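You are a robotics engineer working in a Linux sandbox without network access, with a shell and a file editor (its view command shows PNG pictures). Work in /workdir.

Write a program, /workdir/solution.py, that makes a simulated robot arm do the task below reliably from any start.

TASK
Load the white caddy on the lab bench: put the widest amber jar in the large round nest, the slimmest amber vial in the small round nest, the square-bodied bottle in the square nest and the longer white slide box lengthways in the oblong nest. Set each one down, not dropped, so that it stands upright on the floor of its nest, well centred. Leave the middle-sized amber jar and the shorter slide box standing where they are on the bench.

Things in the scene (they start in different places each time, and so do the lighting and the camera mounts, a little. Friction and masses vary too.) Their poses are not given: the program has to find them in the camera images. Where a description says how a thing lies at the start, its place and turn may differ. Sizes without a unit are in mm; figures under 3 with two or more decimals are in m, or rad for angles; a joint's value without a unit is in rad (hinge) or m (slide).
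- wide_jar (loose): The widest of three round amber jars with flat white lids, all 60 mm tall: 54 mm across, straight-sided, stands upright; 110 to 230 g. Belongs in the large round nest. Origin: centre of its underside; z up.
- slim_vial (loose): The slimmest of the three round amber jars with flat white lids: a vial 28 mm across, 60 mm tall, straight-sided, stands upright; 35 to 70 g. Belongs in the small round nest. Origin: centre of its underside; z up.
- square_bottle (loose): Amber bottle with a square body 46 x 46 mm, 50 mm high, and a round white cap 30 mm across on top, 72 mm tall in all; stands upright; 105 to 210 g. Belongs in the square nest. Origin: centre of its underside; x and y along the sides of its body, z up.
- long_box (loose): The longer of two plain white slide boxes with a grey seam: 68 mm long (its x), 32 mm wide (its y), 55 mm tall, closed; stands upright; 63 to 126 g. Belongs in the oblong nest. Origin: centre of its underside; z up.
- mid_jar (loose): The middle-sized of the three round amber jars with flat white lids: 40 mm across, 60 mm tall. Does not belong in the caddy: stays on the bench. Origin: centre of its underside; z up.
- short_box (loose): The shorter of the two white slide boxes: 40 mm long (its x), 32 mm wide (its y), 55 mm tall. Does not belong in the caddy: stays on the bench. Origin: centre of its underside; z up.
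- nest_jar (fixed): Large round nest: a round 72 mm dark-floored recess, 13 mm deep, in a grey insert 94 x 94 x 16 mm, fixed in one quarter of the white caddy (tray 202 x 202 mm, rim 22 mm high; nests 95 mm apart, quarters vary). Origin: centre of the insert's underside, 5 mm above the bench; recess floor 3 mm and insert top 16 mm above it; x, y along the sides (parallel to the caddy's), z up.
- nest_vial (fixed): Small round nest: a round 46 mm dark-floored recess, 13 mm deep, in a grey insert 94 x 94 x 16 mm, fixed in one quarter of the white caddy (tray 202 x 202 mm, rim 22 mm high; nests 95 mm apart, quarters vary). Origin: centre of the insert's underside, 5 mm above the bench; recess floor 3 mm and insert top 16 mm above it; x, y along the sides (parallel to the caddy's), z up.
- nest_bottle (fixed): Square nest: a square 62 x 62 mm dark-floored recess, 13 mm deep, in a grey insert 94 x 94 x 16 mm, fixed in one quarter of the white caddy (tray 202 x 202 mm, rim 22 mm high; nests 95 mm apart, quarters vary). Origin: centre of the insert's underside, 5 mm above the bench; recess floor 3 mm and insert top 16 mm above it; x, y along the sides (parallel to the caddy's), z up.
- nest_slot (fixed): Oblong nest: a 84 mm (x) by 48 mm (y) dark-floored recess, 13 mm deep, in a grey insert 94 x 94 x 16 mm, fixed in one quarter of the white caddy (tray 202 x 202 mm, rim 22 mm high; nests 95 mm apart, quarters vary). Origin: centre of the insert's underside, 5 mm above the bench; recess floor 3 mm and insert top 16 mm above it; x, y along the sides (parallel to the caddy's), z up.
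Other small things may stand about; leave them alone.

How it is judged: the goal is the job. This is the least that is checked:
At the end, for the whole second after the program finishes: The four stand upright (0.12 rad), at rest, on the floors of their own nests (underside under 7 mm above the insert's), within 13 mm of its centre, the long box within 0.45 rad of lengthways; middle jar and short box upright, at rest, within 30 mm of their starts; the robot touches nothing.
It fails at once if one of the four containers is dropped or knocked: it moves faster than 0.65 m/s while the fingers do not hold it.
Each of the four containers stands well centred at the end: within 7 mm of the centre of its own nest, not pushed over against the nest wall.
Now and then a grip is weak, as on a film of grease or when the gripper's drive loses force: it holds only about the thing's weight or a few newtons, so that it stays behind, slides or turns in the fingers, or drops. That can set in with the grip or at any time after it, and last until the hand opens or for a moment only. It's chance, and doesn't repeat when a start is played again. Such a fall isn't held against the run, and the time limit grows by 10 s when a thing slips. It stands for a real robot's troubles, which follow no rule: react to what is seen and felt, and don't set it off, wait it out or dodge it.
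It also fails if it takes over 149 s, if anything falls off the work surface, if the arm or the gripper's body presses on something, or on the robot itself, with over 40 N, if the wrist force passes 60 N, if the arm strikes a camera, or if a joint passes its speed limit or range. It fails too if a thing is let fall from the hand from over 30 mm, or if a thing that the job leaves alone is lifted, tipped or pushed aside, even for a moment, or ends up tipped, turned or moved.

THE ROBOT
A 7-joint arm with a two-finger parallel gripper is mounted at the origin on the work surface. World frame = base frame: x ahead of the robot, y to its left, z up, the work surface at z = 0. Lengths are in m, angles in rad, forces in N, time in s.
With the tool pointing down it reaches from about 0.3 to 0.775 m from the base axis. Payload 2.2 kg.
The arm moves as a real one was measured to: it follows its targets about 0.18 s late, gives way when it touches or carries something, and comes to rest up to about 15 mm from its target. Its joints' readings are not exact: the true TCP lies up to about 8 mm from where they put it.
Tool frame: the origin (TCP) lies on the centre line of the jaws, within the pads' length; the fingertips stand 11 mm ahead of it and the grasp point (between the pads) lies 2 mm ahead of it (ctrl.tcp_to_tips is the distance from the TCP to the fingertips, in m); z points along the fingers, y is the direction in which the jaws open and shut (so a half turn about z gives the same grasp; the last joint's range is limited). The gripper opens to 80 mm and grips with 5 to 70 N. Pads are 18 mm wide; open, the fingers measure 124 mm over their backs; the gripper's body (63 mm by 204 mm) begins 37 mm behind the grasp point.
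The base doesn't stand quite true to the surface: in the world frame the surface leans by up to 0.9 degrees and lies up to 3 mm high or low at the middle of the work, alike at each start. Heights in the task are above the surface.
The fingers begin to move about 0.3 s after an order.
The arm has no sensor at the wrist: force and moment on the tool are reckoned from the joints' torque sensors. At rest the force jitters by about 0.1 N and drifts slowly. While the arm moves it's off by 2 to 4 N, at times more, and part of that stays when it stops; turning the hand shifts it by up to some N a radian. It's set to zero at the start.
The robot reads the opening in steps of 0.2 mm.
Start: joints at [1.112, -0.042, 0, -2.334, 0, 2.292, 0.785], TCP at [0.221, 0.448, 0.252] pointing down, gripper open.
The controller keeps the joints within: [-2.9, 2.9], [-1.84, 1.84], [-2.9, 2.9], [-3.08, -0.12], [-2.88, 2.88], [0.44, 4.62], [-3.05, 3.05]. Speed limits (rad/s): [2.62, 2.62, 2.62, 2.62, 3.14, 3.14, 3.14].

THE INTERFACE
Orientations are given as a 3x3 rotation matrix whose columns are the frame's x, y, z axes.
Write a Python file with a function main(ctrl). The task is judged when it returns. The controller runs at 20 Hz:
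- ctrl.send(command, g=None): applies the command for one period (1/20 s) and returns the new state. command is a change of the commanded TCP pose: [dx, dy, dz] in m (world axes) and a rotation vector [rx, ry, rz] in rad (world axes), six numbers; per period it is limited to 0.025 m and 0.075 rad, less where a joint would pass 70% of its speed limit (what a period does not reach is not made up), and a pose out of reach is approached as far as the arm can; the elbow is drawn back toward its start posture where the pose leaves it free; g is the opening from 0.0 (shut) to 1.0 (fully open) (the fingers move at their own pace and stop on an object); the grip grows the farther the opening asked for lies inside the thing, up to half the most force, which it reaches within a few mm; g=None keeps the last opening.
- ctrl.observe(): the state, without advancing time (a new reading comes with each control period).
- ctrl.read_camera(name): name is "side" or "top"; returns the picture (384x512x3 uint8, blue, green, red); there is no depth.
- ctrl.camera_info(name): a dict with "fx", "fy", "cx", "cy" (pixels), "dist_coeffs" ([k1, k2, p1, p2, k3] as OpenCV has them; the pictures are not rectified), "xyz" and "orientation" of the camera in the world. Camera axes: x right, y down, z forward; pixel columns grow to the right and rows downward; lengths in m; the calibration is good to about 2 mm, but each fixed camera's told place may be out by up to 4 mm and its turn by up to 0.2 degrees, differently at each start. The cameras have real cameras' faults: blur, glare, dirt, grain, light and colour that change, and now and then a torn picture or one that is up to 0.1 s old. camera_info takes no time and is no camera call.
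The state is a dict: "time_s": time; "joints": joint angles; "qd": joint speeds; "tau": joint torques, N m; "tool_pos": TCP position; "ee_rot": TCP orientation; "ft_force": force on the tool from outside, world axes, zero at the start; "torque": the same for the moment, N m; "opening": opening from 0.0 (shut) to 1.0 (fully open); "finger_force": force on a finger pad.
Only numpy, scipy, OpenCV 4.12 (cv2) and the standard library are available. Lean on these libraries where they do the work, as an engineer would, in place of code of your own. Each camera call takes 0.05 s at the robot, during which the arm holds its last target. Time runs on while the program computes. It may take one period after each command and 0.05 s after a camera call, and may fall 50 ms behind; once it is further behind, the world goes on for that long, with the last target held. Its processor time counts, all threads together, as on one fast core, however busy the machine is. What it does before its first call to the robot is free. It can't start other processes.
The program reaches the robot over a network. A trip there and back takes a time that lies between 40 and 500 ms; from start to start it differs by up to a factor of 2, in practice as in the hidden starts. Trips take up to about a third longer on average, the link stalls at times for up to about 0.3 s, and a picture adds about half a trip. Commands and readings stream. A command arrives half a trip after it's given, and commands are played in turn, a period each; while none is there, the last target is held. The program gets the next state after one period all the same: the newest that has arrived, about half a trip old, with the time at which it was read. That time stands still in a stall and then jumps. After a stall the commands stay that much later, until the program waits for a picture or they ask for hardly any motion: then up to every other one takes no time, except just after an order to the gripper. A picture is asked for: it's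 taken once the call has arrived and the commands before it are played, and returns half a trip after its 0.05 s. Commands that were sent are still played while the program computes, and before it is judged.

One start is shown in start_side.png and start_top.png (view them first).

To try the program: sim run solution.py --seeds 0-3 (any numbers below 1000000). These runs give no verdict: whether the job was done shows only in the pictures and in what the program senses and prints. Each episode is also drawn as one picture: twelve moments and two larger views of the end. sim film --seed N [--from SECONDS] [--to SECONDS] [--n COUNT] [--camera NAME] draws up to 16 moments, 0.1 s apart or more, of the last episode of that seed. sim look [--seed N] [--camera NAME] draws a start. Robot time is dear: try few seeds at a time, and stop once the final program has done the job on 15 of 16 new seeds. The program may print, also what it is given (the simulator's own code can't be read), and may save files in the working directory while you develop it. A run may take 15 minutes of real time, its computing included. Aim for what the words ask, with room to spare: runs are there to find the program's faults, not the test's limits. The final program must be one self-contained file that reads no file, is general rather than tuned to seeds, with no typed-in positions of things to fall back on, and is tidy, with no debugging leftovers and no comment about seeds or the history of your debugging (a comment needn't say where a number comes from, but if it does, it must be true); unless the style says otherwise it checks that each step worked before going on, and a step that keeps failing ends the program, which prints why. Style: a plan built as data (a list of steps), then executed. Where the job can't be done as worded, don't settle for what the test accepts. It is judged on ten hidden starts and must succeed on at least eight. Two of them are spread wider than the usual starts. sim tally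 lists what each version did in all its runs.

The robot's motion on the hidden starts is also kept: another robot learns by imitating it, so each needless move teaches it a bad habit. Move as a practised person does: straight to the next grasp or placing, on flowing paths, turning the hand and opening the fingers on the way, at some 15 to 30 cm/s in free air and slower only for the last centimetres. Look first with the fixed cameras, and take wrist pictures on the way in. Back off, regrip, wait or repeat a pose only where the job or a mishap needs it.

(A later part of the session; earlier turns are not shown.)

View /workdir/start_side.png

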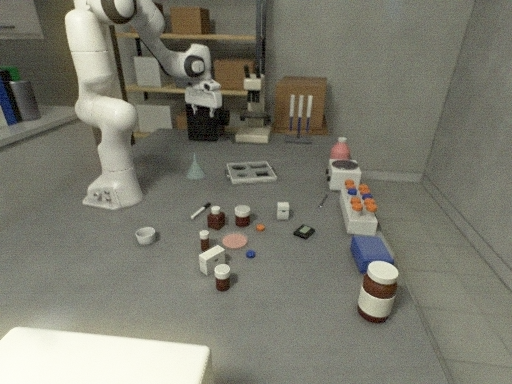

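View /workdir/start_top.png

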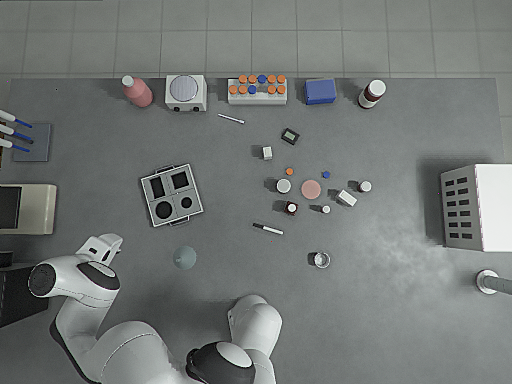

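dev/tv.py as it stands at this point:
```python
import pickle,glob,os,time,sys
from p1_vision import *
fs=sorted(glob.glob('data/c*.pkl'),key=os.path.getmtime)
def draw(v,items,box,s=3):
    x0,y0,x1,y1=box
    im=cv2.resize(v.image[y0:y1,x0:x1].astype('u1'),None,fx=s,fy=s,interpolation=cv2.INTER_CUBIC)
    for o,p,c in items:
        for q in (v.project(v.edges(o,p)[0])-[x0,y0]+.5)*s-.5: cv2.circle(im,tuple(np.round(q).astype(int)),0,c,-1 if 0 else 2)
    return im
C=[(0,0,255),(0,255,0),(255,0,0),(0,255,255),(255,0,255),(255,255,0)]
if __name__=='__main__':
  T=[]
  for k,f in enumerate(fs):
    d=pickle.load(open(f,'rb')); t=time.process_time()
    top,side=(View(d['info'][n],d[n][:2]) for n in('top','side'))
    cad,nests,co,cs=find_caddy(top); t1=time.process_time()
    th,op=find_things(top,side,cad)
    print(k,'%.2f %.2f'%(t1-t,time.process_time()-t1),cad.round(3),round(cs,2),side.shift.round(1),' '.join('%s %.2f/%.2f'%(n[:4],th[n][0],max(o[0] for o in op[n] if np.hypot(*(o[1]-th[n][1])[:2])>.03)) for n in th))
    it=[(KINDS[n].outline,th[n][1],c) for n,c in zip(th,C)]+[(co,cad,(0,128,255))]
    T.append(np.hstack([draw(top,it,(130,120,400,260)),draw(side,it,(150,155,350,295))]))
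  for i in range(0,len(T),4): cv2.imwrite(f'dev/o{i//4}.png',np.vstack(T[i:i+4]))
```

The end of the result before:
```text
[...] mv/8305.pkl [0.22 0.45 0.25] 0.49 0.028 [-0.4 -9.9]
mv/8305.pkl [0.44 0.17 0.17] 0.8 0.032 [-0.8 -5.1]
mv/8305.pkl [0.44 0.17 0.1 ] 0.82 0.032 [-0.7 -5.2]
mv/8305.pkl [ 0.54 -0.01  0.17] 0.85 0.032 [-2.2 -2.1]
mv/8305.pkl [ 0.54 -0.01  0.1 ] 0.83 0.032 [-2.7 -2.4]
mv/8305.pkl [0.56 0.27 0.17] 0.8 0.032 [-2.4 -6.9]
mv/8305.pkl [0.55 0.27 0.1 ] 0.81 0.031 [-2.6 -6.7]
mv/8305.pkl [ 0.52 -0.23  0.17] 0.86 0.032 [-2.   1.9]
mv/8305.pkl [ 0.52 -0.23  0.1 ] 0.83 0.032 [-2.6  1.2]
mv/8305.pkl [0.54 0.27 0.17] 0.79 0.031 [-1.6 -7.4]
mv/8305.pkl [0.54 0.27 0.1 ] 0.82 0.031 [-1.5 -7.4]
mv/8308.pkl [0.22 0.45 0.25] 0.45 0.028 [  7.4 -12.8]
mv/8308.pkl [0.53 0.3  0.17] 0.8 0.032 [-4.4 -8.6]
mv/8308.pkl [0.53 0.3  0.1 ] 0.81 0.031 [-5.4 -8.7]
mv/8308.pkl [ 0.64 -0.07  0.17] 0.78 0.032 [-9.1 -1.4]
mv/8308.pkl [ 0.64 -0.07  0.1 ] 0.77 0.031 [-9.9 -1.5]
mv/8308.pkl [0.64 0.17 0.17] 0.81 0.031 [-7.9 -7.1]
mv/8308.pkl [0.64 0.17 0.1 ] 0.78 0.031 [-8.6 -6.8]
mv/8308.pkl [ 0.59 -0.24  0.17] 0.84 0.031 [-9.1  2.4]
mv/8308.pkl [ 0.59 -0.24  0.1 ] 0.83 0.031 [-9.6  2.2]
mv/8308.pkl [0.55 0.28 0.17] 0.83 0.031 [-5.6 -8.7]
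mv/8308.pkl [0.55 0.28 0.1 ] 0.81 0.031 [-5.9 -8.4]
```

```bash
cd /workdir; cat > dev/kin.py <<'E'
import numpy as np
DH = ((0, 0.333, 0), (0, 0, -1), (0, 0.316, 1), (0.0825, 0, 1), (-0.0825, 0.384, -1), (0, 0, 1), (0.088, 0, 1))
def frames(q):
    T=np.eye(4);F=[]
    for (a,d,k),t in zip(DH,q):
        ca,sa=(1,0) if k==0 else (0,k);c,s=np.cos(t),np.sin(t)
        T=T@np.array([[c,-s,0,a],[s*ca,c*ca,-sa,-d*sa],[s*sa,c*sa,ca,d*ca],[0,0,0,1]]);F.append(T)
    return np.array(F)
def jac(q,p):
    F=frames(q);z=F[:,:3,2];return np.vstack([np.cross(z,p-F[:,:3,3]).T,z.T])
E
cat > dev/disc2.py <<'E'
from tv import *
from kin import *
np.set_printoptions(suppress=True,linewidth=160)
DATA=pickle.load(open('dev/disc.pkl','rb'))
s=DATA[0][3][0];F=frames(s['joints'])[-1];print(F[:3,:3].T@(s['tool_pos']-F[:3,3]),F[:3,:3].T@s['ee_rot'])
for jsig in (1e-5,.002,.004):
 for h in (.27,.275,.28,.285,.29):
  tot=0;out=[];S=[]
  for E in DATA:
    H=[];r=[]
    for s,px,v in E[1:]:
        c=s['tool_pos']-h*s['ee_rot'][:,2]; G=(v.project(c+1e-3*np.eye(3))-v.project(c)).T*1e3
        H.append(G@np.c_[np.eye(3),np.cross(np.eye(3),c-v.eye).T,jac(s['joints'],c)[:3]]); r.append(px-v.project(c))
    H=np.vstack(H);r=np.concatenate(r);P=np.diag(np.r_[[.002]*3,[.002]*3,[jsig]*7]**2)
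    C=H@P@H.T+np.eye(len(r))*.08**2; a=np.linalg.solve(C,r); tot+=r@a+np.linalg.slogdet(C)[1]; x=P@H.T@a; out.append((r-H@x).std()); S.append(x)
  print(jsig,h,round(tot,1),np.round(out,2))
  if h==.28: print(np.round(np.array(S)*1000,1))
# dynamics
from scipy.spatial.transform import Rotation as Ro
A=[];B=[]
for f in sorted(glob.glob('mv/*.pkl'))[1:]:
    info,log,shots=pickle.load(open(f,'rb')); R0=shots[0][0]['ee_rot']; y0=np.arctan2(R0[1,0],R0[0,0])
    for i in range(8,len(log)):
        if i==len(log)-1 or log[i+1][2]['time_s']-log[i][2]['time_s']>.11 and np.allclose(log[i][0],log[i-8][0]):
            p,y,s=log[i]; e=np.r_[s['tool_pos']-p,Ro.from_matrix(s['ee_rot']@(rot_z(y-y0)@R0).T).as_rotvec()]
            J=jac(s['joints'],s['tool_pos']); k=[0,1,3,4,5,6]
            dq=s['joints']-log[max(i-40,0)][2]['joints']
            print(p.round(2),(e*1000).round(1),(np.linalg.solve(J[:,k],e)*1000).round(1),dq.round(2))
E
OPENBLAS_NUM_THREADS=1 python3 dev/disc2.py
```

```text
[-0.     -0.      0.2082] [[ 0.7071076   0.70710596 -0.        ]
 [-0.70710596  0.7071076  -0.        ]
 [ 0.          0.          1.        ]]
1e-05 0.27 -183.3 [0.07 0.05 0.07 0.09 0.08]
1e-05 0.275 -218.0 [0.06 0.05 0.07 0.09 0.08]
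1e-05 0.28 -187.8 [0.06 0.05 0.07 0.1  0.08]
[[-0.6  3.9 -6.3  1.7  2.3 -1.9 -0.   0.   0.  -0.  -0.   0.   0. ]
 [ 2.8  0.7 -4.1  0.7 -0.9 -3.7 -0.   0.  -0.  -0.  -0.   0.   0. ]
 [ 5.1  1.2 -2.1 -0.6  1.2 -1.2 -0.   0.   0.  -0.   0.  -0.   0. ]
 [ 1.8 -0.5 -2.9 -1.3  1.2 -1.8 -0.   0.  -0.  -0.   0.   0.   0. ]
 [ 2.3 -0.5 -5.1 -0.1  6.1 -5.3 -0.   0.  -0.  -0.   0.   0.  -0. ]]
1e-05 0.285 -94.6 [0.07 0.06 0.08 0.1  0.09]
1e-05 0.29 59.6 [0.08 0.07 0.09 0.11 0.09]
0.002 0.27 -194.4 [0.06 0.04 0.06 0.09 0.07]
0.002 0.275 -222.1 [0.06 0.04 0.06 0.09 0.07]
0.002 0.28 -206.6 [0.06 0.05 0.07 0.09 0.06]
[[-0.8  3.8 -4.2  1.8  1.9 -1.7 -0.5  2.6  0.5 -1.5 -0.1  0.4  0. ]
 [ 2.4  1.1 -3.   0.8 -1.3 -2.1 -1.6  2.1 -0.1 -0.2 -0.2  0.2  0. ]
 [ 4.   0.9 -0.9 -0.  -0.1 -0.7 -0.4  2.7 -0.  -0.3  0.4 -0.3  0. ]
 [ 1.2 -0.4 -1.3 -1.1  0.1 -0.7 -0.8  1.8 -0.2 -1.6  0.1  0.5  0. ]
 [ 0.7  0.2 -2.   0.3  3.9 -2.2 -2.1  5.1 -1.3 -1.7 -0.   0.1 -0. ]]
0.002 0.285 -148.6 [0.07 0.05 0.07 0.09 0.06]
0.002 0.29 -48.9 [0.08 0.06 0.08 0.1  0.06]
0.004 0.27 -190.8 [0.06 0.04 0.06 0.09 0.07]
0.004 0.275 -215.1 [0.06 0.04 0.06 0.09 0.06]
0.004 0.28 -210.2 [0.06 0.04 0.06 0.09 0.05]
[[-1.   3.8 -2.3  1.9  1.5 -1.5 -1.2  5.3  1.1 -2.5  0.1  1.7 -0. ]
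 [ 2.2  1.3 -1.8  1.  -1.7 -1.2 -2.9  4.2  0.4 -0.6 -0.5  0.8  0. ]
 [ 3.4  0.7 -0.3  0.2 -0.8 -0.4 -0.5  4.1  0.2 -0.6  1.8 -0.8 -0. ]
 [ 0.9 -0.3 -0.5 -1.  -0.4 -0.2 -1.3  2.9 -0.2 -2.2  0.3  1.8  0. ]
 [-0.4  0.4 -0.4  0.5  2.6 -0.9 -3.3  8.7 -1.4 -1.9 -0.5  0.4 -0. ]]
0.004 0.285 -176.3 [0.07 0.05 0.07 0.09 0.05]
0.004 0.29 -113.9 [0.07 0.06 0.08 0.1  0.05]
[0.52 0.25 0.11] [-7.3 -0.2 -1.2  1.8  9.6 -9.6] [  4.8  -9.9 -18.8   8.9   0.8   6.1] [-0.24  0.21  0.07  0.18  0.04  0.02 -0.13]
[0.52 0.25 0.11] [-6.8 -1.2 -2.1 -0.7  9.7 12.2] [  3.4  -7.8 -17.8   4.8   0.8 -13.7] [-0.03  0.    0.03  0.   -0.   -0.    0.44]
[0.45 0.2  0.11] [  1.5   4.7  -5.4  -3.7  13.7 -23.8] [  7.2  23.6  21.9   6.2 -12.2  25.6] [-0.11 -0.15  0.09 -0.26 -0.06  0.11 -0.5 ]
[ 0.55 -0.05  0.11] [ -5.1   3.4  -1.2  -2.6 -13.2 -10.3] [  6.5 -12.2 -29.4  -2.4  30.6  17.9] [-0.25  0.09 -0.02  0.16  0.04 -0.04 -0.13]
[ 0.45 -0.3   0.11] [-2.9  4.1 -6.3  2.7  2.1 12.1] [  4.8   5.6 -13.4   7.3  15.3 -14.5] [-0.23  0.    0.04  0.01  0.01  0.    0.28]
[ 0.65 -0.2   0.11] [ -4.7   4.4  -1.3   2.3 -12.4 -19.3] [  0.5 -17.7 -38.8   6.9  32.9  18.8] [ 0.03  0.28  0.18  0.46 -0.15 -0.2  -1.03]
[ 0.65 -0.2   0.11] [ -4.5   3.1  -2.4  -7.   -7.8 -14.1] [  1.6 -13.5 -33.9  -8.   29.4  23.9] [ 0.09  0.08 -0.05  0.13  0.02 -0.05 -0.27]
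[0.58 0.28 0.11] [ -7.6   0.9  -0.7  15.3  -3.8 -26. ] [  1.5 -18.2 -37.5  17.8  31.3  18.4] [ 0.54 -0.08  0.14 -0.14 -0.09  0.06 -0.23]
[0.58 0.28 0.11] [ -4.7  -0.6  -3.    1.   -7.6 -13.9] [  1.2  -7.6 -25.1  -6.2  24.4  22. ] [ 0.29  0.03 -0.07  0.07  0.03 -0.01 -0.14]
[0.42 0.23 0.17] [ -7.4  -2.3   0.  -12.6   0.7  -9.5] [  5.  -16.8 -20.2 -23.3  -3.3  33.2] [-0.37  0.1  -0.15 -0.1  -0.    0.2  -0.06]
[0.42 0.23 0.11] [ -6.   -1.3  -2.2 -14.5   3.6 -11.9] [  4.7  -4.2 -12.3 -24.7  -2.1  38.5] [-0.11  0.17  0.11  0.    0.03  0.17 -0.01]
[ 0.47 -0.28  0.17] [ -3.6   5.8  -1.5  -4.2 -10.9 -15.3] [  6.6 -15.6 -30.9  -0.5  27.2  20.8] [-0.47  0.12  0.02  0.3   0.05 -0.18 -0.5 ]
[ 0.47 -0.28  0.1 ] [ -4.6   6.4  -1.5   6.7   7.6 -15. ] [  6.   -9.3 -18.2   2.3  -1.1  18.2] [-0.13  0.14  0.14  0.01  0.    0.12  0.  ]
[0.61 0.29 0.17] [-4.8 -1.1 -2.3 10.7 -8.6 16.5] [ -0.4 -15.5 -35.9   8.4  32.8 -21.4] [ 0.32  0.26 -0.01  0.49 -0.02 -0.23  0.47]
[0.61 0.29 0.1 ] [-6.2 -2.8 -1.7 -6.3  6.8 17.5] [  0.4 -11.4 -23.4  -4.1   3.2 -13.7] [ 0.03  0.11 -0.03  0.01 -0.    0.08 -0.  ]
[ 0.5  -0.11  0.17] [ 4.   1.3 -6.7  2.9 11.1 12.8] [  4.3  27.8  19.4  11.7  -4.4 -17.1] [-0.33 -0.32 -0.16 -0.37  0.02  0.04  0.53]
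[ 0.5  -0.11  0.1 ] [-4.6  2.3 -2.8 -2.9 16.  13.6] [  3.3  -0.1  -6.3 -13.9  -8.6   1.7] [-0.15  0.12  0.15 -0.03 -0.01  0.15  0.01]
[0.45 0.32 0.17] [ -5.8  -1.3  -1.7   4.1 -10.1 -19.7] [  3.9 -13.4 -28.3  -2.5  25.7  26.7] [ 0.39  0.02  0.13  0.19 -0.07 -0.17 -0.02]
[0.45 0.32 0.1 ] [ -6.9  -2.6  -0.8 -11.1   6.1 -16.7] [  4.  -10.4 -16.9  -7.8  -5.1  27.8] [ 0.12  0.14 -0.12  0.01  0.    0.11 -0.01]
[0.44 0.17 0.17] [ -7.6  -2.8  -0.1 -12.2   6.4  23.2] [  1.5 -17.  -19.5 -21.6  -7.4  -4.2] [-0.35  0.1  -0.07 -0.01  0.    0.12  0.48]
[0.44 0.17 0.11] [ -6.3  -1.4  -2.3 -16.    8.5   7.1] [  2.8  -4.3 -11.7 -28.3  -6.   21. ] [-0.11  0.18  0.11  0.    0.03  0.17  0.  ]
[ 0.55 -0.02  0.17] [ -5.4   4.7  -1.2   9.5 -13.2 -23.8] [  7.  -15.2 -30.5  15.6  28.4  18.3] [-0.25  0.01  0.03  0.17 -0.01 -0.16 -1.14]
[ 0.55 -0.02  0.1 ] [ -6.5   4.   -1.3   6.3   8.4 -24. ] [  6.5  -8.7 -17.2  12.1  -0.1  20. ] [-0.    0.14  0.    0.01 -0.    0.12 -0.  ]
[0.56 0.27 0.17] [-5.2 -0.4 -2.1 13.2 -8.5 16.1] [  1.8 -14.  -32.7  12.2  31.9 -23.3] [ 0.43  0.05  0.    0.29 -0.   -0.22  1.15]
[0.56 0.27 0.1 ] [-6.2 -1.2 -2.1  3.   9.1 14.9] [  1.6  -7.9 -19.1  10.6   4.1 -21.7] [-0.    0.12  0.    0.01 -0.    0.1   0.  ]
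[ 0.52 -0.23  0.17] [ -4.3   5.   -1.5  -8.6 -11.  -12.8] [  7.  -16.4 -33.7  -7.6  31.2  24.1] [-0.39 -0.04 -0.03  0.05  0.03 -0.07 -0.15]
[ 0.52 -0.23  0.1 ] [ -5.    5.9  -1.8   4.9   5.6 -13.5] [  6.2  -9.4 -20.5   3.6   4.   15.9] [-0.1   0.13  0.11  0.01 -0.    0.11  0.  ]
[0.54 0.27 0.17] [-5.4 -1.4 -2.1  8.  -6.7 14.5] [  0.5 -13.6 -30.6   6.9  26.6 -18.2] [ 0.37  0.08  0.04  0.24 -0.03 -0.16  0.52]
[0.54 0.27 0.1 ] [-6.  -2.6 -2.2 -8.2  8.1 15.3] [  1.   -7.1 -16.9  -5.9  -1.2  -9.2] [ 0.05  0.13 -0.06  0.01 -0.    0.1  -0.  ]
[0.54 0.3  0.17] [ -5.1  -0.3  -2.6   1.5 -12.2 -13.4] [  5.8 -11.6 -29.5  -7.1  29.4  22.8] [-0.37  0.38 -0.05  0.35  0.07  0.04 -0.28]
[0.54 0.3  0.1 ] [ -7.1  -0.6  -1.5  -0.5   8.8 -11.8] [  4.7  -9.7 -19.7   5.9   2.   11.1] [-0.08  0.12  0.08  0.   -0.    0.1  -0.  ]
[ 0.65 -0.07  0.17] [ -4.7   3.   -3.4   2.9 -10.8  13.9] [  5.5 -12.2 -32.7   6.5  30.7 -16.2] [-0.34  0.02 -0.04  0.16  0.05 -0.15  0.51]
[ 0.65 -0.07  0.1 ] [-6.3  3.  -3.4  3.8  9.9 13.2] [  3.8  -6.3 -19.2   3.5   2.5 -13.1] [-0.12  0.11  0.14  0.01 -0.06  0.09  0.04]
[0.65 0.17 0.17] [ -3.6   1.4  -4.7   2.8 -11.4 -18. ] [  2.2  -6.7 -27.9  -1.8  32.9  23. ] [ 0.19 -0.06  0.16  0.08 -0.12 -0.12 -0.45]
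[0.65 0.17 0.11] [ -5.9  -0.3  -3.5 -11.4   6.4 -13.7] [  3.   -5.1 -17.6 -13.3   2.8  27.1] [ 0.06  0.11 -0.07  0.    0.02  0.09 -0.01]
[ 0.6  -0.25  0.17] [ -3.3   3.7  -3.3 -15.7  -6.7 -14.5] [  6.4 -11.2 -31.5 -17.2  32.3  32.3] [-0.35 -0.07 -0.06  0.01  0.04 -0.06 -0.4 ]
[ 0.6  -0.25  0.1 ] [ -5.1   5.2  -2.5  -0.4   9.3 -15. ] [  5.5  -8.6 -21.   -5.8   3.8  24.5] [-0.03  0.11  0.04  0.   -0.    0.09 -0.  ]
[0.56 0.28 0.17] [-5.5 -1.  -2.1 13.6 -4.9 14.4] [  0.4 -14.  -31.9  14.9  28.4 -24.4] [ 0.33  0.03  0.03  0.14 -0.02 -0.1   0.65]
[0.56 0.28 0.1 ] [-6.3 -1.9 -2.2  0.5 11.3 14.1] [  0.9  -7.9 -18.3   9.    0.5 -20. ] [ 0.02  0.12 -0.02  0.01  0.    0.1  -0.  ]
```

```bash
cd /workdir; cat > dev/dyn.py <<'E'
from tv import *
from kin import *
from scipy.optimize import least_squares
np.set_printoptions(suppress=True,linewidth=160,precision=3)
Ro=Rotation
SEG=[]
for f in sorted(glob.glob('mv/*.pkl')):
    info,log,shots=pickle.load(open(f,'rb')); R0=shots[0][0]['ee_rot']; y0=np.arctan2(R0[1,0],R0[0,0])
    Q=np.array([l[2]['joints'] for l in log]);QD=np.array([l[2]['qd'] for l in log]);P=np.array([l[0] for l in log]);Yw=np.array([l[1] for l in log])
    Rd=lambda y:rot_z(y)@np.diag([1,-1,-1])
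    J=np.array([jac(l[2]['joints'],l[2]['tool_pos']) for l in log])
    E=np.array([np.r_[s['tool_pos']-p,Ro.from_matrix(s['ee_rot']@Rd(y).T).as_rotvec()] for p,y,s in log])
    rest=np.array([i>12 and np.abs(P[i]-P[i-12]).max()<1e-4 and abs(Yw[i]-Yw[i-12])<1e-3 and i%3==0 for i in range(len(P))])
    SEG.append((Q,J[rest],E[rest],rest))
def hyst(Q,d):
    s=np.zeros(7);S=[]
    for dq in np.diff(Q,axis=0,prepend=Q[:1]):
        s=np.sign(dq)+(s-np.sign(dq))*np.exp(-np.abs(dq)/d);S.append(s)
    return np.array(S)
KQ=np.array([40,30,50,25,35,25,10.])
def res(x):
    o=[]
    for Q,J,E,rest in SEG:
        S=hyst(Q,np.exp(x[2]))[rest]; K=np.einsum('nij,i,nik->njk',J,np.repeat(np.exp(x[:2]),3),J)+np.diag(KQ)
        tau=-x[3:10]*S+x[10:17]+J[:,2]*x[17]
        o.append((E-np.einsum('nij,nj->ni',J,np.linalg.solve(K,tau[...,None])[...,0])-np.r_[x[18:21]*1e-3,0,0,0])*[1e3,1e3,1e3,200,200,100])
    return np.r_[np.concatenate(o).ravel(),x[3:]*.5]
r=least_squares(res,np.r_[np.log([600,15,.002]),[.5]*7,[0]*11],loss='soft_l1');x=r.x
print(np.exp(x[:3]),x[3:10],x[10:17],x[17:],r.fun[:-18].reshape(-1,6).std(0))
E
OPENBLAS_NUM_THREADS=1 python3 dev/dyn.py
```

```text
[301.132   6.182   0.   ] [ 0.087  0.549 -0.191  1.024  0.325  0.43   0.308] [ 0.152  0.479  0.325 -0.367 -0.077 -0.143  0.043] [-0.598  0.012  0.871 -0.28 ] [0.825 0.519 1.004 0.819 0.676 0.368]
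```

```bash
cd /workdir; cat > dev/dyn2.py <<'E'
from tv import *
from kin import *
from scipy.optimize import least_squares
np.set_printoptions(suppress=True,linewidth=160,precision=3)
Ro=Rotation
SEG=[]
for f in sorted(glob.glob('mv/*.pkl'))[1:]:
    info,log,shots=pickle.load(open(f,'rb'))
    Q=np.array([l[2]['joints'] for l in log]);P=np.array([l[0] for l in log]);Yw=np.array([l[1] for l in log])
    Rd=lambda y:rot_z(y)@np.diag([1,-1,-1])
    J=np.array([jac(l[2]['joints'],l[2]['tool_pos']) for l in log])
    E=np.array([np.r_[s['tool_pos']-p,Ro.from_matrix(s['ee_rot']@Rd(y).T).as_rotvec()] for p,y,s in log])
    rest=np.array([i>12 and np.abs(P[i]-P[i-12]).max()<1e-4 and abs(Yw[i]-Yw[i-12])<1e-3 and i%3==0 for i in range(len(P))])
    dX=np.diff(np.c_[P,0*Yw,0*Yw,Yw],axis=0,prepend=np.r_[P[0],0,0,Yw[0]][None])
    dQ=np.array([np.linalg.pinv(j)@d for j,d in zip(J,dX)])
    SEG.append((dQ,np.diff(Q,axis=0,prepend=Q[:1]),J[rest],E[rest],rest))
    if f.endswith('8304.pkl'): print(Q[::12])
def hyst(dQ,d):
    s=np.zeros(7);S=[]
    for dq in dQ:
        s=np.sign(dq)+(s-np.sign(dq))*np.exp(-np.abs(dq)/d);S.append(s)
    return np.array(S)
KQ=np.array([40,30,50,25,35,25,10.])
for w in(0,1):
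 for d in(.002,.01,.03):
  SS=[hyst(s[w],d)[s[-1]] for s in SEG]
  def res(x):
    o=[]
    for S,(_,_,J,E,rest) in zip(SS,SEG):
        K=np.einsum('nij,i,nik->njk',J,np.repeat(np.exp(x[:2]),3),J)+np.diag(KQ)
        tau=-x[2:9]*S+x[9:16]
        o.append((E-np.einsum('nij,nj->ni',J,np.linalg.solve(K,tau[...,None])[...,0]))*[1e3,1e3,1e3,200,200,100])
    return np.r_[np.concatenate(o).ravel(),x[2:]*2]
  r=least_squares(res,np.r_[np.log([600,15]),[.5]*7,[0]*7],loss='soft_l1');x=r.x
  print(w,d,np.exp(x[:2]),x[2:9],x[9:16],r.fun[:-14].reshape(-1,6).std(0))
E
OPENBLAS_NUM_THREADS=1 python3 dev/dyn2.py
```

```text
[[ 1.112 -0.038  0.    -2.335 -0.     2.292  0.785]
 [ 1.109 -0.038 -0.009 -2.341 -0.     2.293  0.785]
 [ 0.991 -0.038 -0.106 -2.433 -0.     2.378  0.783]
 [ 0.801  0.021 -0.221 -2.476 -0.     2.487  0.733]
 [ 0.733  0.057 -0.223 -2.467 -0.     2.511  0.726]
 [ 0.684  0.057 -0.173 -2.466 -0.     2.511  0.726]
 [ 0.658  0.125 -0.145 -2.466  0.012  2.585  0.72 ]
 [ 0.629  0.228 -0.112 -2.466  0.026  2.678  0.711]
 [ 0.606  0.228 -0.091 -2.465  0.026  2.678  0.711]
 [ 0.564  0.228 -0.085 -2.466  0.026  2.678  0.676]
 [ 0.389  0.15  -0.138 -2.544  0.026  2.678  0.434]
 [ 0.121  0.085 -0.27  -2.558  0.026  2.645  0.013]
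 [-0.117  0.13  -0.319 -2.397  0.06   2.535 -0.316]
 [-0.237  0.205 -0.292 -2.276  0.073  2.483 -0.421]
 [-0.293  0.209 -0.236 -2.269  0.073  2.481 -0.422]
 [-0.337  0.211 -0.192 -2.268  0.073  2.481 -0.422]
 [-0.383  0.337 -0.142 -2.268  0.073  2.588 -0.422]
 [-0.41   0.35  -0.115 -2.263  0.073  2.598 -0.422]
 [-0.429  0.35  -0.093 -2.262  0.071  2.598 -0.422]
 [-0.375  0.342 -0.049 -2.27   0.051  2.598 -0.285]
 [-0.156  0.289  0.016 -2.301  0.015  2.595  0.13 ]
 [ 0.104  0.302  0.077 -2.178 -0.018  2.492  0.6  ]
 [ 0.3    0.455  0.086 -1.89  -0.033  2.354  0.91 ]
 [ 0.367  0.542  0.08  -1.736 -0.033  2.284  1.001]
 [ 0.381  0.548  0.064 -1.726 -0.033  2.281  1.003]
 [ 0.392  0.553  0.051 -1.725 -0.033  2.281  1.003]
 [ 0.402  0.655  0.04  -1.725 -0.033  2.363  1.003]
 [ 0.407  0.658  0.034 -1.72  -0.033  2.364  1.003]
 [ 0.412  0.658  0.024 -1.72  -0.027  2.364  1.009]
 [ 0.395  0.565 -0.051 -1.867  0.022  2.418  1.15 ]
 [ 0.318  0.37  -0.167 -2.135  0.069  2.48   1.405]
 [ 0.18   0.203 -0.284 -2.316  0.072  2.49   1.675]
 [ 0.09   0.161 -0.294 -2.349  0.072  2.49   1.778]
 [ 0.013  0.159 -0.216 -2.35   0.066  2.49   1.791]
 [-0.019  0.174 -0.183 -2.374  0.065  2.533  1.792]
 [-0.06   0.281 -0.138 -2.382  0.065  2.642  1.792]
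 [-0.089  0.281 -0.11  -2.382  0.065  2.643  1.792]
 [-0.094  0.28  -0.078 -2.382  0.058  2.643  1.792]
 [ 0.013  0.21   0.041 -2.438  0.008  2.643  1.8  ]
 [ 0.203  0.163  0.178 -2.422 -0.027  2.586  1.805]
 [ 0.347  0.183  0.231 -2.31  -0.061  2.499  1.805]
 [ 0.408  0.217  0.214 -2.255 -0.066  2.475  1.788]
 [ 0.457  0.217  0.164 -2.253 -0.066  2.475  1.783]
 [ 0.493  0.311  0.126 -2.253 -0.066  2.548  1.782]
 [ 0.518  0.355  0.1   -2.25  -0.066  2.588  1.782]]
0 0.002 [471.064   7.737] [ 0.152  0.764 -0.006  0.139  0.125  0.448  0.282] [ 0.645  1.534  0.6   -2.037  0.012 -0.464  0.049] [1.721 1.23  1.383 1.269 1.062 0.906]
0 0.01 [582.873  10.427] [0.147 0.883 0.092 0.223 0.132 0.516 0.339] [ 0.748  1.844  0.771 -2.386  0.045 -0.574  0.045] [1.616 1.225 1.287 1.1   0.79  0.806]
0 0.03 [614.225   9.443] [0.219 0.708 0.131 0.419 0.102 0.524 0.337] [ 0.723  1.728  0.897 -2.448  0.046 -0.539  0.043] [1.664 1.261 1.348 1.035 1.02  0.643]
1 0.002 [332.763   7.406] [ 0.055  0.494 -0.271  1.065  0.314  0.405  0.324] [ 0.39   0.965  0.495 -0.678 -0.046 -0.214  0.052] [1.108 0.666 1.152 0.918 0.775 0.381]
1 0.01 [483.735  11.276] [ 0.004  0.553 -0.561  1.039  0.341  0.451  0.384] [ 0.453  1.385  0.772 -1.258 -0.045 -0.382  0.069] [1.351 0.944 1.334 0.879 0.859 0.368]
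1 0.03 [574.655  14.263] [ 0.038  0.631 -0.954  0.786  0.262  0.498  0.421] [ 0.475  1.634  0.887 -1.85  -0.073 -0.488  0.089] [1.455 0.981 1.429 0.904 1.007 0.488]
```

```bash
cd /workdir; cat > dev/tri.py <<'E'
from tv import *
from scipy.optimize import least_squares
d=pickle.load(open(fs[0],'rb'));top,side=(View(d['info'][n],d[n]) for n in('top','side'))
for n,a,b in [('funnel',(174.7,268),(195,160)),('stopper',(197,242),(213,184)),('stirrer',(178,116),(336,174)),('rack cap',(228,97),(354,182))]:
    r=least_squares(lambda p:np.r_[top.project(p)-a,side.project(p)-b],[.5,0,0]);print(n,r.x.round(3),r.fun.round(1))
A=np.mean([np.mean(pickle.load(open(f,'rb'))['top'],0) for f in fs[:1]],0).astype('u1')
im=cv2.resize(A[80:310,130:400],None,fx=4,fy=4,interpolation=cv2.INTER_CUBIC)
for x in np.arange(.2,.91,.1):
  for y in np.arange(-.5,.51,.1):
    q=(top.project(np.array([x,y,0]))-[130,80])*4;cv2.circle(im,tuple(q.astype(int)),2,(0,0,255),-1);cv2.putText(im,'%.1f,%.1f'%(x,y),tuple(q.astype(int)),0,.35,(0,255,255))
cv2.imwrite('dev/z.png',im)
E
python3 dev/tri.py
```

View /workdir/dev/z.png

```text
funnel [0.213 0.268 0.096] [-0.2 -0.5 -0.7  0.1]
stopper [0.303 0.204 0.011] [-0.2 -0.5 -0.6  0.1]
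stirrer [0.827 0.286 0.037] [-0.1 -2.  -1.9  0.7]
rack cap [0.87  0.072 0.098] [-0.  -0.4 -0.3  0.1]
```

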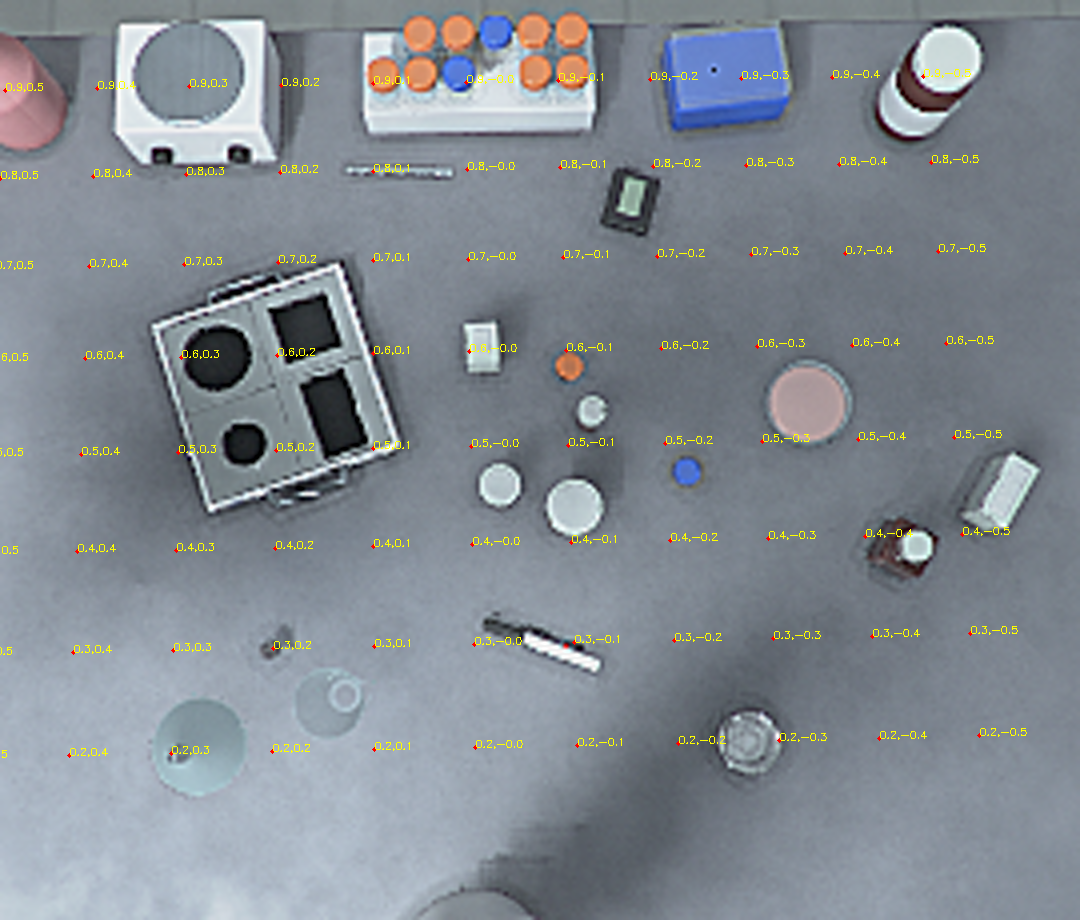

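```bash
cd /workdir; sed -i 's/^BENCH_PLANE = .*/BENCH_PLANE = (-0.0024, 0.0085, -0.0085)     # height at the origin, slope along x, slope along y/; s/^SEARCH_X, SEARCH_Y = .*/SEARCH_X, SEARCH_Y = (0.26, 0.79), (-0.68, 0.56)/' dev/p1_vision.py
cat > dev/p2_arm.py <<'E'


# ---------------------------------------------------------------- the arm
# A hand pose is (x, y, z, yaw, lean): the tool points down, leant about the line of its jaws.
PERIOD = 0.05
LINKS = ((0, 0.333, 0), (0, 0, -1), (0, 0.316, 1), (0.0825, 0, 1), (-0.0825, 0.384, -1), (0, 0, 1), (0.088, 0, 1))
TOOL_LENGTH, FULL_OPENING = 0.2082, 0.080
# A spring and friction model, fitted to how far the arm comes to rest from its targets.
JOINT_SPRINGS = np.diag([40, 30, 50, 25, 35, 25, 10.0])
TOOL_SPRINGS = np.diag([583, 583, 583, 10.4, 10.4, 10.4])
JOINT_FRICTION = np.array([0.147, 0.883, 0.092, 0.223, 0.132, 0.516, 0.339])
JOINT_BIAS = np.array([0.748, 1.844, 0.771, -2.386, 0.045, -0.574, 0.045])
# The dark disc on top of the wrist, on the tool's axis, serves as a marker for the top camera.
DISC_HEIGHT = 0.275
DISC = np.array(patch((0.063,), 0, DARK))


def hand_rot(pose):
    return rot_z(pose[3]) @ np.diag([1, -1, -1]) @ Rotation.from_rotvec(pose[4] * Y).as_matrix()


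def turn_between(start, end):
    return Rotation.from_matrix(end @ start.T).as_rotvec()


def kinematics(joints):
    """TCP position, orientation and Jacobian."""
    frame, frames = np.eye(4), []
    for (a, d, twist), angle in zip(LINKS, joints):
        ca, c, s = 1 - abs(twist), np.cos(angle), np.sin(angle)
        frame = frame @ np.array([[c, -s, 0, a], [s * ca, c * ca, -twist, -d * twist],
                                  [s * twist, c * twist, ca, d * ca], [0, 0, 0, 1]])
        frames.append(frame)
    axes, pivots = np.array(frames)[:, :3, 2], np.array(frames)[:, :3, 3]
    tcp = pivots[-1] + TOOL_LENGTH * axes[-1]
    return tcp, frame[:3, :3] @ rot_z(-np.pi / 4), np.vstack([np.cross(axes, tcp - pivots).T, axes.T])


class HandEye:
    """Kalman estimate of the top camera's pose error and the joints' offsets, from the wrist disc."""

    def __init__(self, eye):
        self.eye, self.errors = eye, np.zeros(13)
        self.cov = np.diag(np.r_[[0.002] * 3, [0.002] * 3, [0.002] * 7] ** 2)

    def effect(self, point, tcp, jacobian):
        """How each error moves a point on the tool, as the top camera sees it."""
        return np.c_[np.eye(3), np.cross(np.eye(3), point - self.eye).T,
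                     jacobian[:3] + np.cross(jacobian[3:].T, point - tcp).T]

    def offset(self, tcp, jacobian):
        """Where the TCP is among the things seen, less where the readings put it."""
        effect = self.effect(tcp, tcp, jacobian)
        camera, ray = effect[:, :6] @ self.errors[:6], tcp - self.eye
        return effect @ self.errors - ray * camera[2] / ray[2]

    def update(self, top, state):
        """Learn from a picture of the resting arm; False if the disc is not clear in it."""
        tcp, rot, jacobian = kinematics(state["joints"])
        centre = tcp - DISC_HEIGHT * rot[:, 2]
        effect = self.effect(centre, tcp, jacobian)
        outline = turned(DISC, rot @ np.diag([1, -1, -1]))
        guess = centre + effect @ self.errors
        _, pose = search([(top, 1)], outline, guess - bench_z(*guess[:2]) * Z, 0.016, [0])
        pose = refine([(top, 1)], outline, pose, (0, 1))
        rows = (top.project(centre + 1e-3 * np.eye(3)) - top.project(centre)).T * 1e3 @ effect
        surprise = top.project(origin(pose)) - top.project(centre) - rows @ self.errors
        spread = np.linalg.inv(rows @ self.cov @ rows.T + 0.15 ** 2 * np.eye(2))
        if top.scores(outline, pose)[0] < 0.45 or surprise @ spread @ surprise > 30:
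            return False
        gain = self.cov @ rows.T @ spread
        self.errors = self.errors + gain @ surprise
        self.cov = self.cov - gain @ rows @ self.cov
        return True


class Arm:
    """Makes the hand follow poses given in the frame in which the top camera sees the things."""

    def __init__(self, ctrl):
        self.ctrl, self.state = ctrl, ctrl.observe()
        self.hand_eye = HandEye(np.asarray(ctrl.camera_info("top")["xyz"]))
        rot = self.state["ee_rot"]
        self.pose = np.r_[self.state["tool_pos"], np.arctan2(rot[1, 0], rot[0, 0]), 0]
        self.sent = self.pose[:3].copy(), hand_rot(self.pose)
        self.jaws = FULL_OPENING
        self.sliding, self.lead, self.trim = np.zeros(7), np.zeros(6), np.zeros(3)
        self.poses, self.states = [self.pose] * 10, [self.state] * 10

    @property
    def gap(self):
        return self.state["opening"] * FULL_OPENING

    def position(self):
        tcp, _, jacobian = kinematics(self.state["joints"])
        return tcp + self.hand_eye.offset(tcp, jacobian)

    def speed(self):
        return np.linalg.norm(kinematics(self.state["joints"])[2][:3] @ self.state["qd"])

    def step(self, pose=None, steer=False):
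        """One period toward a pose. With steer, the sideways error that is read is worked off too."""
        pose = self.pose if pose is None else np.array(pose)
        tcp, _, jacobian = kinematics(self.state["joints"])
        rot = hand_rot(pose)
        turning = np.linalg.pinv(jacobian, 0.02) @ np.r_[pose[:3] - self.pose[:3], turn_between(hand_rot(self.pose), rot)]
        self.sliding += (np.sign(turning) - self.sliding) * (1 - np.exp(-np.abs(turning) / 0.01))
        stiffness = jacobian.T @ TOOL_SPRINGS @ jacobian + JOINT_SPRINGS
        lead = jacobian @ np.linalg.solve(stiffness, JOINT_FRICTION * self.sliding - JOINT_BIAS)
        offset = self.hand_eye.offset(tcp, jacobian)
        self.lead += 0.4 * (lead - np.r_[offset, 0, 0, 0] - self.lead)
        if steer and np.hypot(*(pose - self.poses[-8])[:2]) < 0.004:
            error = (self.poses[-7][:3] - tcp - offset) * [1, 1, 0]
            self.trim = np.clip(self.trim + 0.09 * error, -0.012, 0.012)
        self.trim *= np.exp(-np.hypot(*(pose - self.pose)[:2]) / 0.05)
        move = pose[:3] + self.lead[:3] + self.trim - self.sent[0]
        turn = turn_between(self.sent[1], Rotation.from_rotvec(self.lead[3:]).as_matrix() @ rot)
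        move *= 0.024 / max(np.linalg.norm(move), 0.024)
        turn *= 0.072 / max(np.linalg.norm(turn), 0.072)
        self.sent = self.sent[0] + move, Rotation.from_rotvec(turn).as_matrix() @ self.sent[1]
        self.state = self.ctrl.send(np.r_[move, turn], float(np.clip(self.jaws / FULL_OPENING, 0, 1)))
        self.pose = pose
        self.poses, self.states = self.poses[1:] + [pose], self.states[1:] + [self.state]

    def settle(self, steer=False, speed=0.006):
        for count in range(30):
            self.step(steer=steer)
            if count >= 3 and self.speed() < speed and self.states[-1]["time_s"] > self.states[-2]["time_s"]:
                return


# ---------------------------------------------------------------- paths
SPEED, CLIMB_SPEED, TURN_SPEED, CREEP = 0.28, 0.18, 1.15, 0.025
FINGER_THICKNESS, FINGER_WIDTH, TIPS = 0.022, 0.022, 0.011
BODY, BODY_HEIGHT = (0.063, 0.204), 0.035
GRIP_HEIGHT = 0.046              # of the TCP above a standing thing's underside
CLEAR_X = (0.30, 0.78)           # lab equipment stands along both edges of the bench, outside this band
CLUTTER_HEIGHT = 0.025           # caps, dishes and pens


@dataclass
class Block:
    """An upright obstacle: footprint, pose and the height of its top above the bench."""
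    shape: tuple
    pose: np.ndarray
    top: float

    def distance(self, points):
        local = (points - self.pose[:2]) @ rot_z(self.pose[3])[:2, :2]
        if len(self.shape) == 1:
            return np.linalg.norm(local, axis=-1) - self.shape[0] / 2
        over = np.abs(local) - np.array(self.shape) / 2
        return np.linalg.norm(np.maximum(over, 0), axis=-1) + np.minimum(over.max(-1), 0)


def finger_points(gap):
    across = gap / 2 + np.array([0, 0.5, 1]) * FINGER_THICKNESS
    return grid(np.array([-0.5, 0, 0.5]) * FINGER_WIDTH, np.r_[across, -across])


def body_points():
    return grid(np.linspace(-0.5, 0.5, 3) * BODY[0], np.linspace(-0.5, 0.5, 9) * BODY[1])


def spread(points, places, yaws):
    """Points given in the hand's plan view, laid out at each place and yaw."""
    c, s = np.cos(yaws)[..., None], np.sin(yaws)[..., None]
    return np.stack([c * points[:, 0] - s * points[:, 1], s * points[:, 0] + c * points[:, 1]], -1) + places[..., None, :2]


def ease(distance, speed, ramp):
    """Progress from 0 to 1, one value a period, with smooth ramps up to a top speed and down."""
    cruise = max(distance / speed, ramp * min(1, np.sqrt(distance / (speed * ramp))), PERIOD)
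    ramp = min(ramp, cruise)
    rate = np.convolve(np.ones(int(np.ceil(cruise / PERIOD))), np.hanning(int(ramp / PERIOD) + 4)[1:-1] ** 0.5)
    return np.cumsum(rate) / rate.sum()


def descent(distance, slow):
    """Progress of a way down whose last part is slow."""
    left, speed, done = distance, 0.0, [0.0]
    while left > 0:
        speed = min(speed + 0.7 * PERIOD, CLIMB_SPEED, np.sqrt(CREEP ** 2 + 2 * slow * left))
        left -= speed * PERIOD
        done.append(1 - max(left, 0) / distance)
    return np.array(done[1:] or [1.0])


def arc(start, goal, parts, blocks, slow=0.25, rise=0.0):
    """Poses of one flowing move up, across and down that keeps the hand's parts over the blocks.

    parts are (plan points, depth below the TCP, room to keep beneath); the move rises by at least rise.
    """
    change = goal - start
    across = ease(max(np.hypot(*change[:2]), np.hypot(*change[3:]) * SPEED / TURN_SPEED), SPEED, 0.45)
    poses = start + across[:, None] * change
    needed = np.zeros(len(poses))
    for points, depth, room in parts:
        points = spread(points, poses, poses[:, 3])
        tops = np.where(((points[..., 0] < CLEAR_X[0]) | (points[..., 0] > CLEAR_X[1])).any(1), 0.095, CLUTTER_HEIGHT)
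        for block in blocks:
            tops = np.maximum(tops, block.top * (block.distance(points).min(1) < 0.02))
        needed = np.maximum(needed, tops + depth + room + bench_z(poses[:, 0], poses[:, 1]))
    needed[np.hypot(*(poses - start)[:, :2].T) + 0.05 * np.abs(poses[:, 3] - start[3]) < 0.0015] = 0
    peak = max(needed.max() + 0.004, start[2] + rise, goal[2])
    up = start[2] + (peak - start[2]) * ease(peak - start[2], CLIMB_SPEED, 0.3)
    down = (peak - goal[2]) * descent(peak - goal[2], slow)
    if peak - goal[2] > 0.1 and len(down) < len(across):
        down = np.interp(np.linspace(0, 1, len(across)), np.linspace(0, 1, len(down)), down)
    needed = np.minimum(needed, np.where(needed > goal[2], np.inf, 0))

    def at(values, steps, before):
        return np.where(steps < 0, before, values[np.clip(steps, 0, len(values) - 1)])

    ticks = np.arange(len(across))
    wait = next(k for k in range(len(up) + 1) if (at(up, ticks + k, 0) >= needed).all())
    sink = next(k for k in itertools.count(max(0, wait + len(across) - len(down)))
                if (at(up, ticks + wait, 0) - at(down, ticks + wait - k, 0) >= needed).all())
    ticks = np.arange(max(len(up), wait + len(across), sink + len(down)))
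    poses = start + at(across, ticks - wait, 0)[:, None] * change
    poses[:, 2] = at(up, ticks, 0) - at(down, ticks - sink, 0)
    return poses
E
cat > dev/p3_job.py <<'E'


# ---------------------------------------------------------------- the plan
@dataclass
class Step:
    action: str           # name of the Job method that carries it out
    name: str = ""        # the thing it is about
    yaw: float = 0.0      # of the hand
    gap: float = 0.0      # between the open fingers


def standing_blocks(poses):
    return [Block(KINDS[name].shape, pose, pose[2] + KINDS[name].height) for name, pose in poses.items()]


def hand_options(kind, pose, others, play):
    """Yaws of the hand at a standing thing, with the opening and a cost for lack of room for each."""
    turn = kind.period or np.pi / 12
    bearing = np.arctan2(pose[1], pose[0])
    yaws = pose[3] * bool(kind.period) + turn * np.arange(-40, 41)
    yaws = yaws[np.abs(bearing + np.pi / 4 - yaws) < 2.6]
    fingers = spread(finger_points(kind.width), pose[None], yaws)
    body = spread(body_points(), pose[None], yaws)
    room, cost = np.full(len(yaws), 0.05), np.zeros(len(yaws))
    for block in standing_blocks(others):
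        room = np.minimum(room, block.distance(fingers).min(1))
        if block.top > pose[2] + GRIP_HEIGHT + BODY_HEIGHT - 0.014:
            cost += 0.4 * (block.distance(body).min(1) < 0.005)
    cost += 30 * np.maximum(0, np.maximum(CLEAR_X[0] - body[..., 0].min(1), body[..., 0].max(1) - CLEAR_X[1]))
    cost += 6 * (np.maximum(0, 0.024 - room) / 0.016) ** 2
    return yaws, np.minimum(kind.width + 2 * np.clip(room / 2, 0.004, play), FULL_OPENING), cost


def make_plan(poses, nests, todo, hand):
    """The order and the grips with most room for the fingers and least travel and turning."""
    known = {}

    def grips(name, done):
        if (name, done) not in known:
            kind = KINDS[name]
            others = {n: nests[n] if n in done else p for n, p in poses.items() if n != name}
            known[name, done] = (hand_options(kind, poses[name], others, 0.015),
                                 hand_options(kind, nests[name], others, 0.010))
        return known[name, done]

    plans = []
    for order in itertools.permutations(todo):
        steps, total, place, yaw = [], 0, hand[:2], hand[3]
        for count, name in enumerate(order):
            (picks, pick_gaps, pick_cost), (puts, put_gaps, put_cost) = grips(name, frozenset(order[:count]))
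            there, back = np.hypot(*(poses[name][:2] - place)), np.hypot(*(poses[name] - nests[name])[:2])
            first, second = np.abs(picks - yaw)[:, None], np.abs(puts - picks[:, None])
            cost = (pick_cost[:, None] + put_cost + 0.3 * (first + second)
                    + np.maximum(there / SPEED, first / TURN_SPEED) + np.maximum(back / SPEED, second / TURN_SPEED))
            i, j = np.unravel_index(cost.argmin(), cost.shape)
            steps += [Step("reach", name, picks[i], pick_gaps[i]), Step("grip", name),
                      Step("carry", name, puts[j]), Step("release", name, gap=put_gaps[j])]
            total, place, yaw = total + cost[i, j], nests[name][:2], puts[j]
        plans.append((total, steps))
    return min(plans, key=lambda plan: plan[0])[1] + [Step("withdraw"), Step("inspect")]


# ---------------------------------------------------------------- carrying it out
class Mishap(Exception):
    """A step did not work out; the job looks again and makes a new plan."""


class Job:
    def __init__(self, ctrl):
        self.ctrl, self.arm = ctrl, Arm(ctrl)
        self.home = self.arm.pose.copy()
        self.sighted = set()
        top, side = self.view("top", 2), self.view("side")
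        self.caddy, self.nests, self.caddy_outline, score = find_caddy(top)
        found, _ = find_things(top, side, self.caddy)
        self.side_shift = side.shift
        self.poses = {name: pose for name, (_, pose) in found.items()}
        for nest in self.nests.values():
            nest[2] = NEST_FLOOR

    def view(self, camera, count=1):
        return View(self.ctrl.camera_info(camera), [self.ctrl.read_camera(camera) for _ in range(count)])

    def sight_wrist(self):
        top = self.view("top")
        self.arm.state = self.ctrl.observe()
        return self.arm.hand_eye.update(top, self.arm.state)

    def blocks(self, but=None):
        return (standing_blocks({name: pose for name, pose in self.poses.items() if name != but})
                + [Block((2 * CADDY_HALF, 2 * CADDY_HALF), self.caddy, CADDY_RIM)])

    def empty_hand(self, gap):
        return [(np.vstack([finger_points(gap), [0, 0]]), TIPS, 0.014), (body_points(), -BODY_HEIGHT, 0.014)]

    def follow(self, poses, steer=True):
        for pose in poses:
            self.arm.step(pose, steer)

    def reach(self, step):
        arm = self.arm
        goal = np.r_[origin(self.poses[step.name]) + GRIP_HEIGHT * Z, step.yaw, 0]
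        parts = self.empty_hand(max(step.gap, arm.jaws))
        if "bench" not in self.sighted:
            arm.jaws = step.gap
            self.follow(arc(arm.pose, goal + [0, 0, 0.05, 0, 0], parts, self.blocks()))
            arm.settle(True, 0.01)
            if self.sight_wrist():
                self.sighted.add("bench")
            path = arm.pose + descent(0.05, 0.12)[:, None] * (goal - arm.pose)
        else:
            path = arc(arm.pose, goal, parts, self.blocks(), 0.12)
        start = arm.pose
        for pose in path:
            if pose[2] > start[2] + 0.03:
                arm.jaws = step.gap
            arm.step(pose, True)

    def grip(self, step):
        arm, kind = self.arm, KINDS[step.name]
        for _ in range(2):
            arm.step(steer=True)
        arm.jaws = kind.width - 0.012
        for _ in range(6):
            arm.step()
        self.sight_wrist()
        before = arm.position()
        for count in range(40):
            arm.step()
            if abs(arm.states[-3]["opening"] - arm.state["opening"]) < 0.004 and arm.gap < kind.width + 0.004:
                break
        held = (origin(self.poses[step.name]) - arm.position()) @ rot_z(arm.pose[3])
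        print("grip", step.name, (held * 1000).round(1), (before - arm.position()).round(4), arm.gap, arm.state["finger_force"], arm.state["time_s"])
        self.held = held * [1, 0, 1]

    def carry(self, step):
        arm, kind = self.arm, KINDS[step.name]
        goal = np.r_[origin(self.nests[step.name]) - rot_z(step.yaw) @ self.held, step.yaw, 0]
        load = np.array([p[:2] for p, _, _ in sides(kind.shape)] + [(p + q)[:2] / 2 for p, q, _ in sides(kind.shape)])
        parts = self.empty_hand(kind.width) + [(load, -self.held[2], 0.018)]
        if "caddy" not in self.sighted:
            self.follow(arc(arm.pose, goal + [0, 0, 0.028, 0, 0], parts, self.blocks(step.name)))
            arm.settle(True, 0.01)
            if self.sight_wrist():
                self.sighted.add("caddy")
            path = arm.pose + descent(0.028, 0.06)[:, None] * (goal - arm.pose)
        else:
            path = arc(arm.pose, goal, parts, self.blocks(step.name), 0.06)
        self.follow(path)
        base = np.median([s["ft_force"][2] for s in arm.states])
        for count in range(24):
            arm.step(arm.pose - [0, 0, 0.012 * PERIOD, 0, 0])
            if arm.state["ft_force"][2] > base + 3:
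                break
        print("put", step.name, count, ((arm.position() - goal[:3]) * 1000).round(1), arm.gap)

    def release(self, step):
        arm = self.arm
        arm.jaws = step.gap
        rest = np.r_[arm.pose[:2], arm.position()[2], arm.pose[3:]]
        self.follow(arm.pose + np.linspace(0.25, 1, 4)[:, None] * (rest - arm.pose), False)
        for count in range(40):
            arm.step()
            if arm.gap > KINDS[step.name].width + 0.004:
                break
        self.poses[step.name] = self.nests[step.name].copy()

    def withdraw(self, step):
        arm = self.arm
        goal = arm.pose.copy()
        goal[:3] = self.caddy[0] - 0.12, self.caddy[1] + 0.18, 0.17
        self.follow(arc(arm.pose, goal, self.empty_hand(arm.jaws), self.blocks()))
        arm.settle(speed=0.05)

    def inspect(self, step):
        top, side = self.view("top"), self.view("side")
        for name, nest in self.nests.items():
            kind = KINDS[name]
            score, pose = search([(top, 1)], kind.outline, nest, 0.012, nest[3] + np.arange(-3, 4) * 0.07)
            pose = refine([(top, 1)], kind.outline, pose, (0, 1, 3) if kind.period else (0, 1))
            print("END", name, round(score, 2), ((pose - nest)[:2] * 1000).round(1), round(pose[3] - nest[3], 2))


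def main(ctrl):
    job = Job(ctrl)
    for step in make_plan(job.poses, job.nests, list(NEST_SHAPES), job.arm.pose):
        getattr(job, step.action)(step)
E
cat > dev/p4_log.py <<'E'


import pickle as _pk
class _Log:
    def __init__(s,c): s.c=c; s.log=[]; s.pics=[]; s.arm=None; s.tcp_to_tips=c.tcp_to_tips
    def observe(s): return s.c.observe()
    def camera_info(s,n): return s.c.camera_info(n)
    def read_camera(s,n):
        im=s.c.read_camera(n); s.pics.append((n,im,s.c.observe(),len(s.log))); return im
    def send(s,d,g=None):
        st=s.c.send(d,g); a=_ARM[0]; s.log.append(dict(st,d=np.array(d),g=g,ref=a.pose.copy(),off=a.position()-a.state['tool_pos'],trim=a.trim.copy(),tag=_TAG[0])); return st
_ARM=[None];_TAG=[''];_main=main;_i=Arm.__init__
def _init(s,c): _i(s,c); _ARM[0]=s
Arm.__init__=_init
def _wrap(n):
    f=getattr(Job,n)
    def g(s,step):
        _TAG[0]=n+' '+step.name; _TAG.append(s); return f(s,step)
    setattr(Job,n,g)
for _n in('reach','grip','carry','release','withdraw','inspect'): _wrap(_n)
def main(ctrl):
    L=_Log(ctrl); info={n:ctrl.camera_info(n) for n in('top','side')}; key='%d'%(info['top']['xyz'][0]*1e6)
    print('log',key)
    try: _main(L)
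    finally: _pk.dump(dict(info=info,log=L.log,pics=L.pics),open('/workdir/runs/%s.pkl'%key,'wb'))
E
mkdir -p runs; cat > dev/build.sh <<'E'
cd /workdir; cat dev/p1_vision.py dev/p2_arm.py dev/p3_job.py > solution.py; cat solution.py dev/p4_log.py > dev/logged.py
E
sh dev/build.sh; sim run dev/logged.py --seeds 0-1
```

```text
seed 0: ran (42.92 s, 1.03 s of it while the program computed)
  peaks (forces smoothed over 0.04 s; joint_speed as a share of its limit): {'wrist_N': 10.22, 'joint_speed': 0.32}
  printed:
    log 336028
    grip square_bottle [  2.    0.9 -44.2] [-0.0002  0.0004  0.0002] 0.045773913043478255 34.71932888031006 7.7583
    put square_bottle 4 [-2.3 -0.9  1.3] 0.0455304347826087
    grip slim_vial [ -1.4   1.9 -46. ] [-0.0001 -0.0001 -0.    ] 0.027269565217391302 34.81356494128704 16.9667
    put slim_vial 14 [-1.9 -2.1 -2.7] 0.027269565217391302
    grip long_box [  4.3   1.7 -46.3] [ 0.      0.0002 -0.    ] 0.03165217391304347 34.633848667144775 26.5083
    put long_box 17 [ 5.2  2.4 -2.1] 0.03165217391304347
    grip wide_jar [  3.5  -0.5 -46.5] [-0.0001  0.     -0.0001] 0.053078260869565214 34.999061822891235 35.95
    put wide_jar 6 [-2.4 -2.  -0.9] 0.053078260869565214
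    END wide_jar 0.32 [-8.3 -1.2] 0.14
    END slim_vial 0.47 [-4.1 -6.6] -0.14
    END square_bottle 0.42 [-7.1  0.3] 0.12
    END long_box 0.63 [5.  0.8] -0.06
seed 1: ran (43.13 s, 0.98 s of it while the program computed)
  peaks (forces smoothed over 0.04 s; joint_speed as a share of its limit): {'wrist_N': 7.4, 'joint_speed': 0.33}
  printed:
    log 320846
    grip wide_jar [  0.4   4.2 -48.2] [-0.0003  0.0002  0.0001] 0.053078260869565214 34.862198950722814 6.4083
    put wide_jar 23 [ -1.5  -0.5 -10.2] 0.04187826086956521
    grip long_box [ -3.3   0.9 -46.6] [-0.0006 -0.0001  0.0003] 0.03165217391304347 34.70747530460358 17.8
    put long_box 8 [ 0.9 -1.1 -2.7] 0.03165217391304347
    grip square_bottle [ -1.8  -1.  -47. ] [0.     0.0001 0.0001] 0.045773913043478255 34.57859267934282 27.4333
    put square_bottle 8 [ 1.6 -1.1 -1.1] 0.0455304347826087
    grip slim_vial [  1.7  -1.3 -46.6] [-0.0001 -0.0002 -0.    ] 0.027026086956521738 34.93207295425236 36.15
    put slim_vial 6 [ 0.9 -0.4 -0.5] 0.027026086956521738
    END wide_jar 0.08 [-7.2  3. ] -0.21
    END slim_vial 0.12 [-3.7 -4.7] 0.21
    END square_bottle 0.31 [-5.3  3.7] -0.01
    END long_box 0.66 [-1.3 -0.6] 0.0
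seed 0 drawn, picture: /workdir/pics/film_23_0.png
seed 1 drawn, picture: /workdir/pics/film_23_1.png
2 run
```

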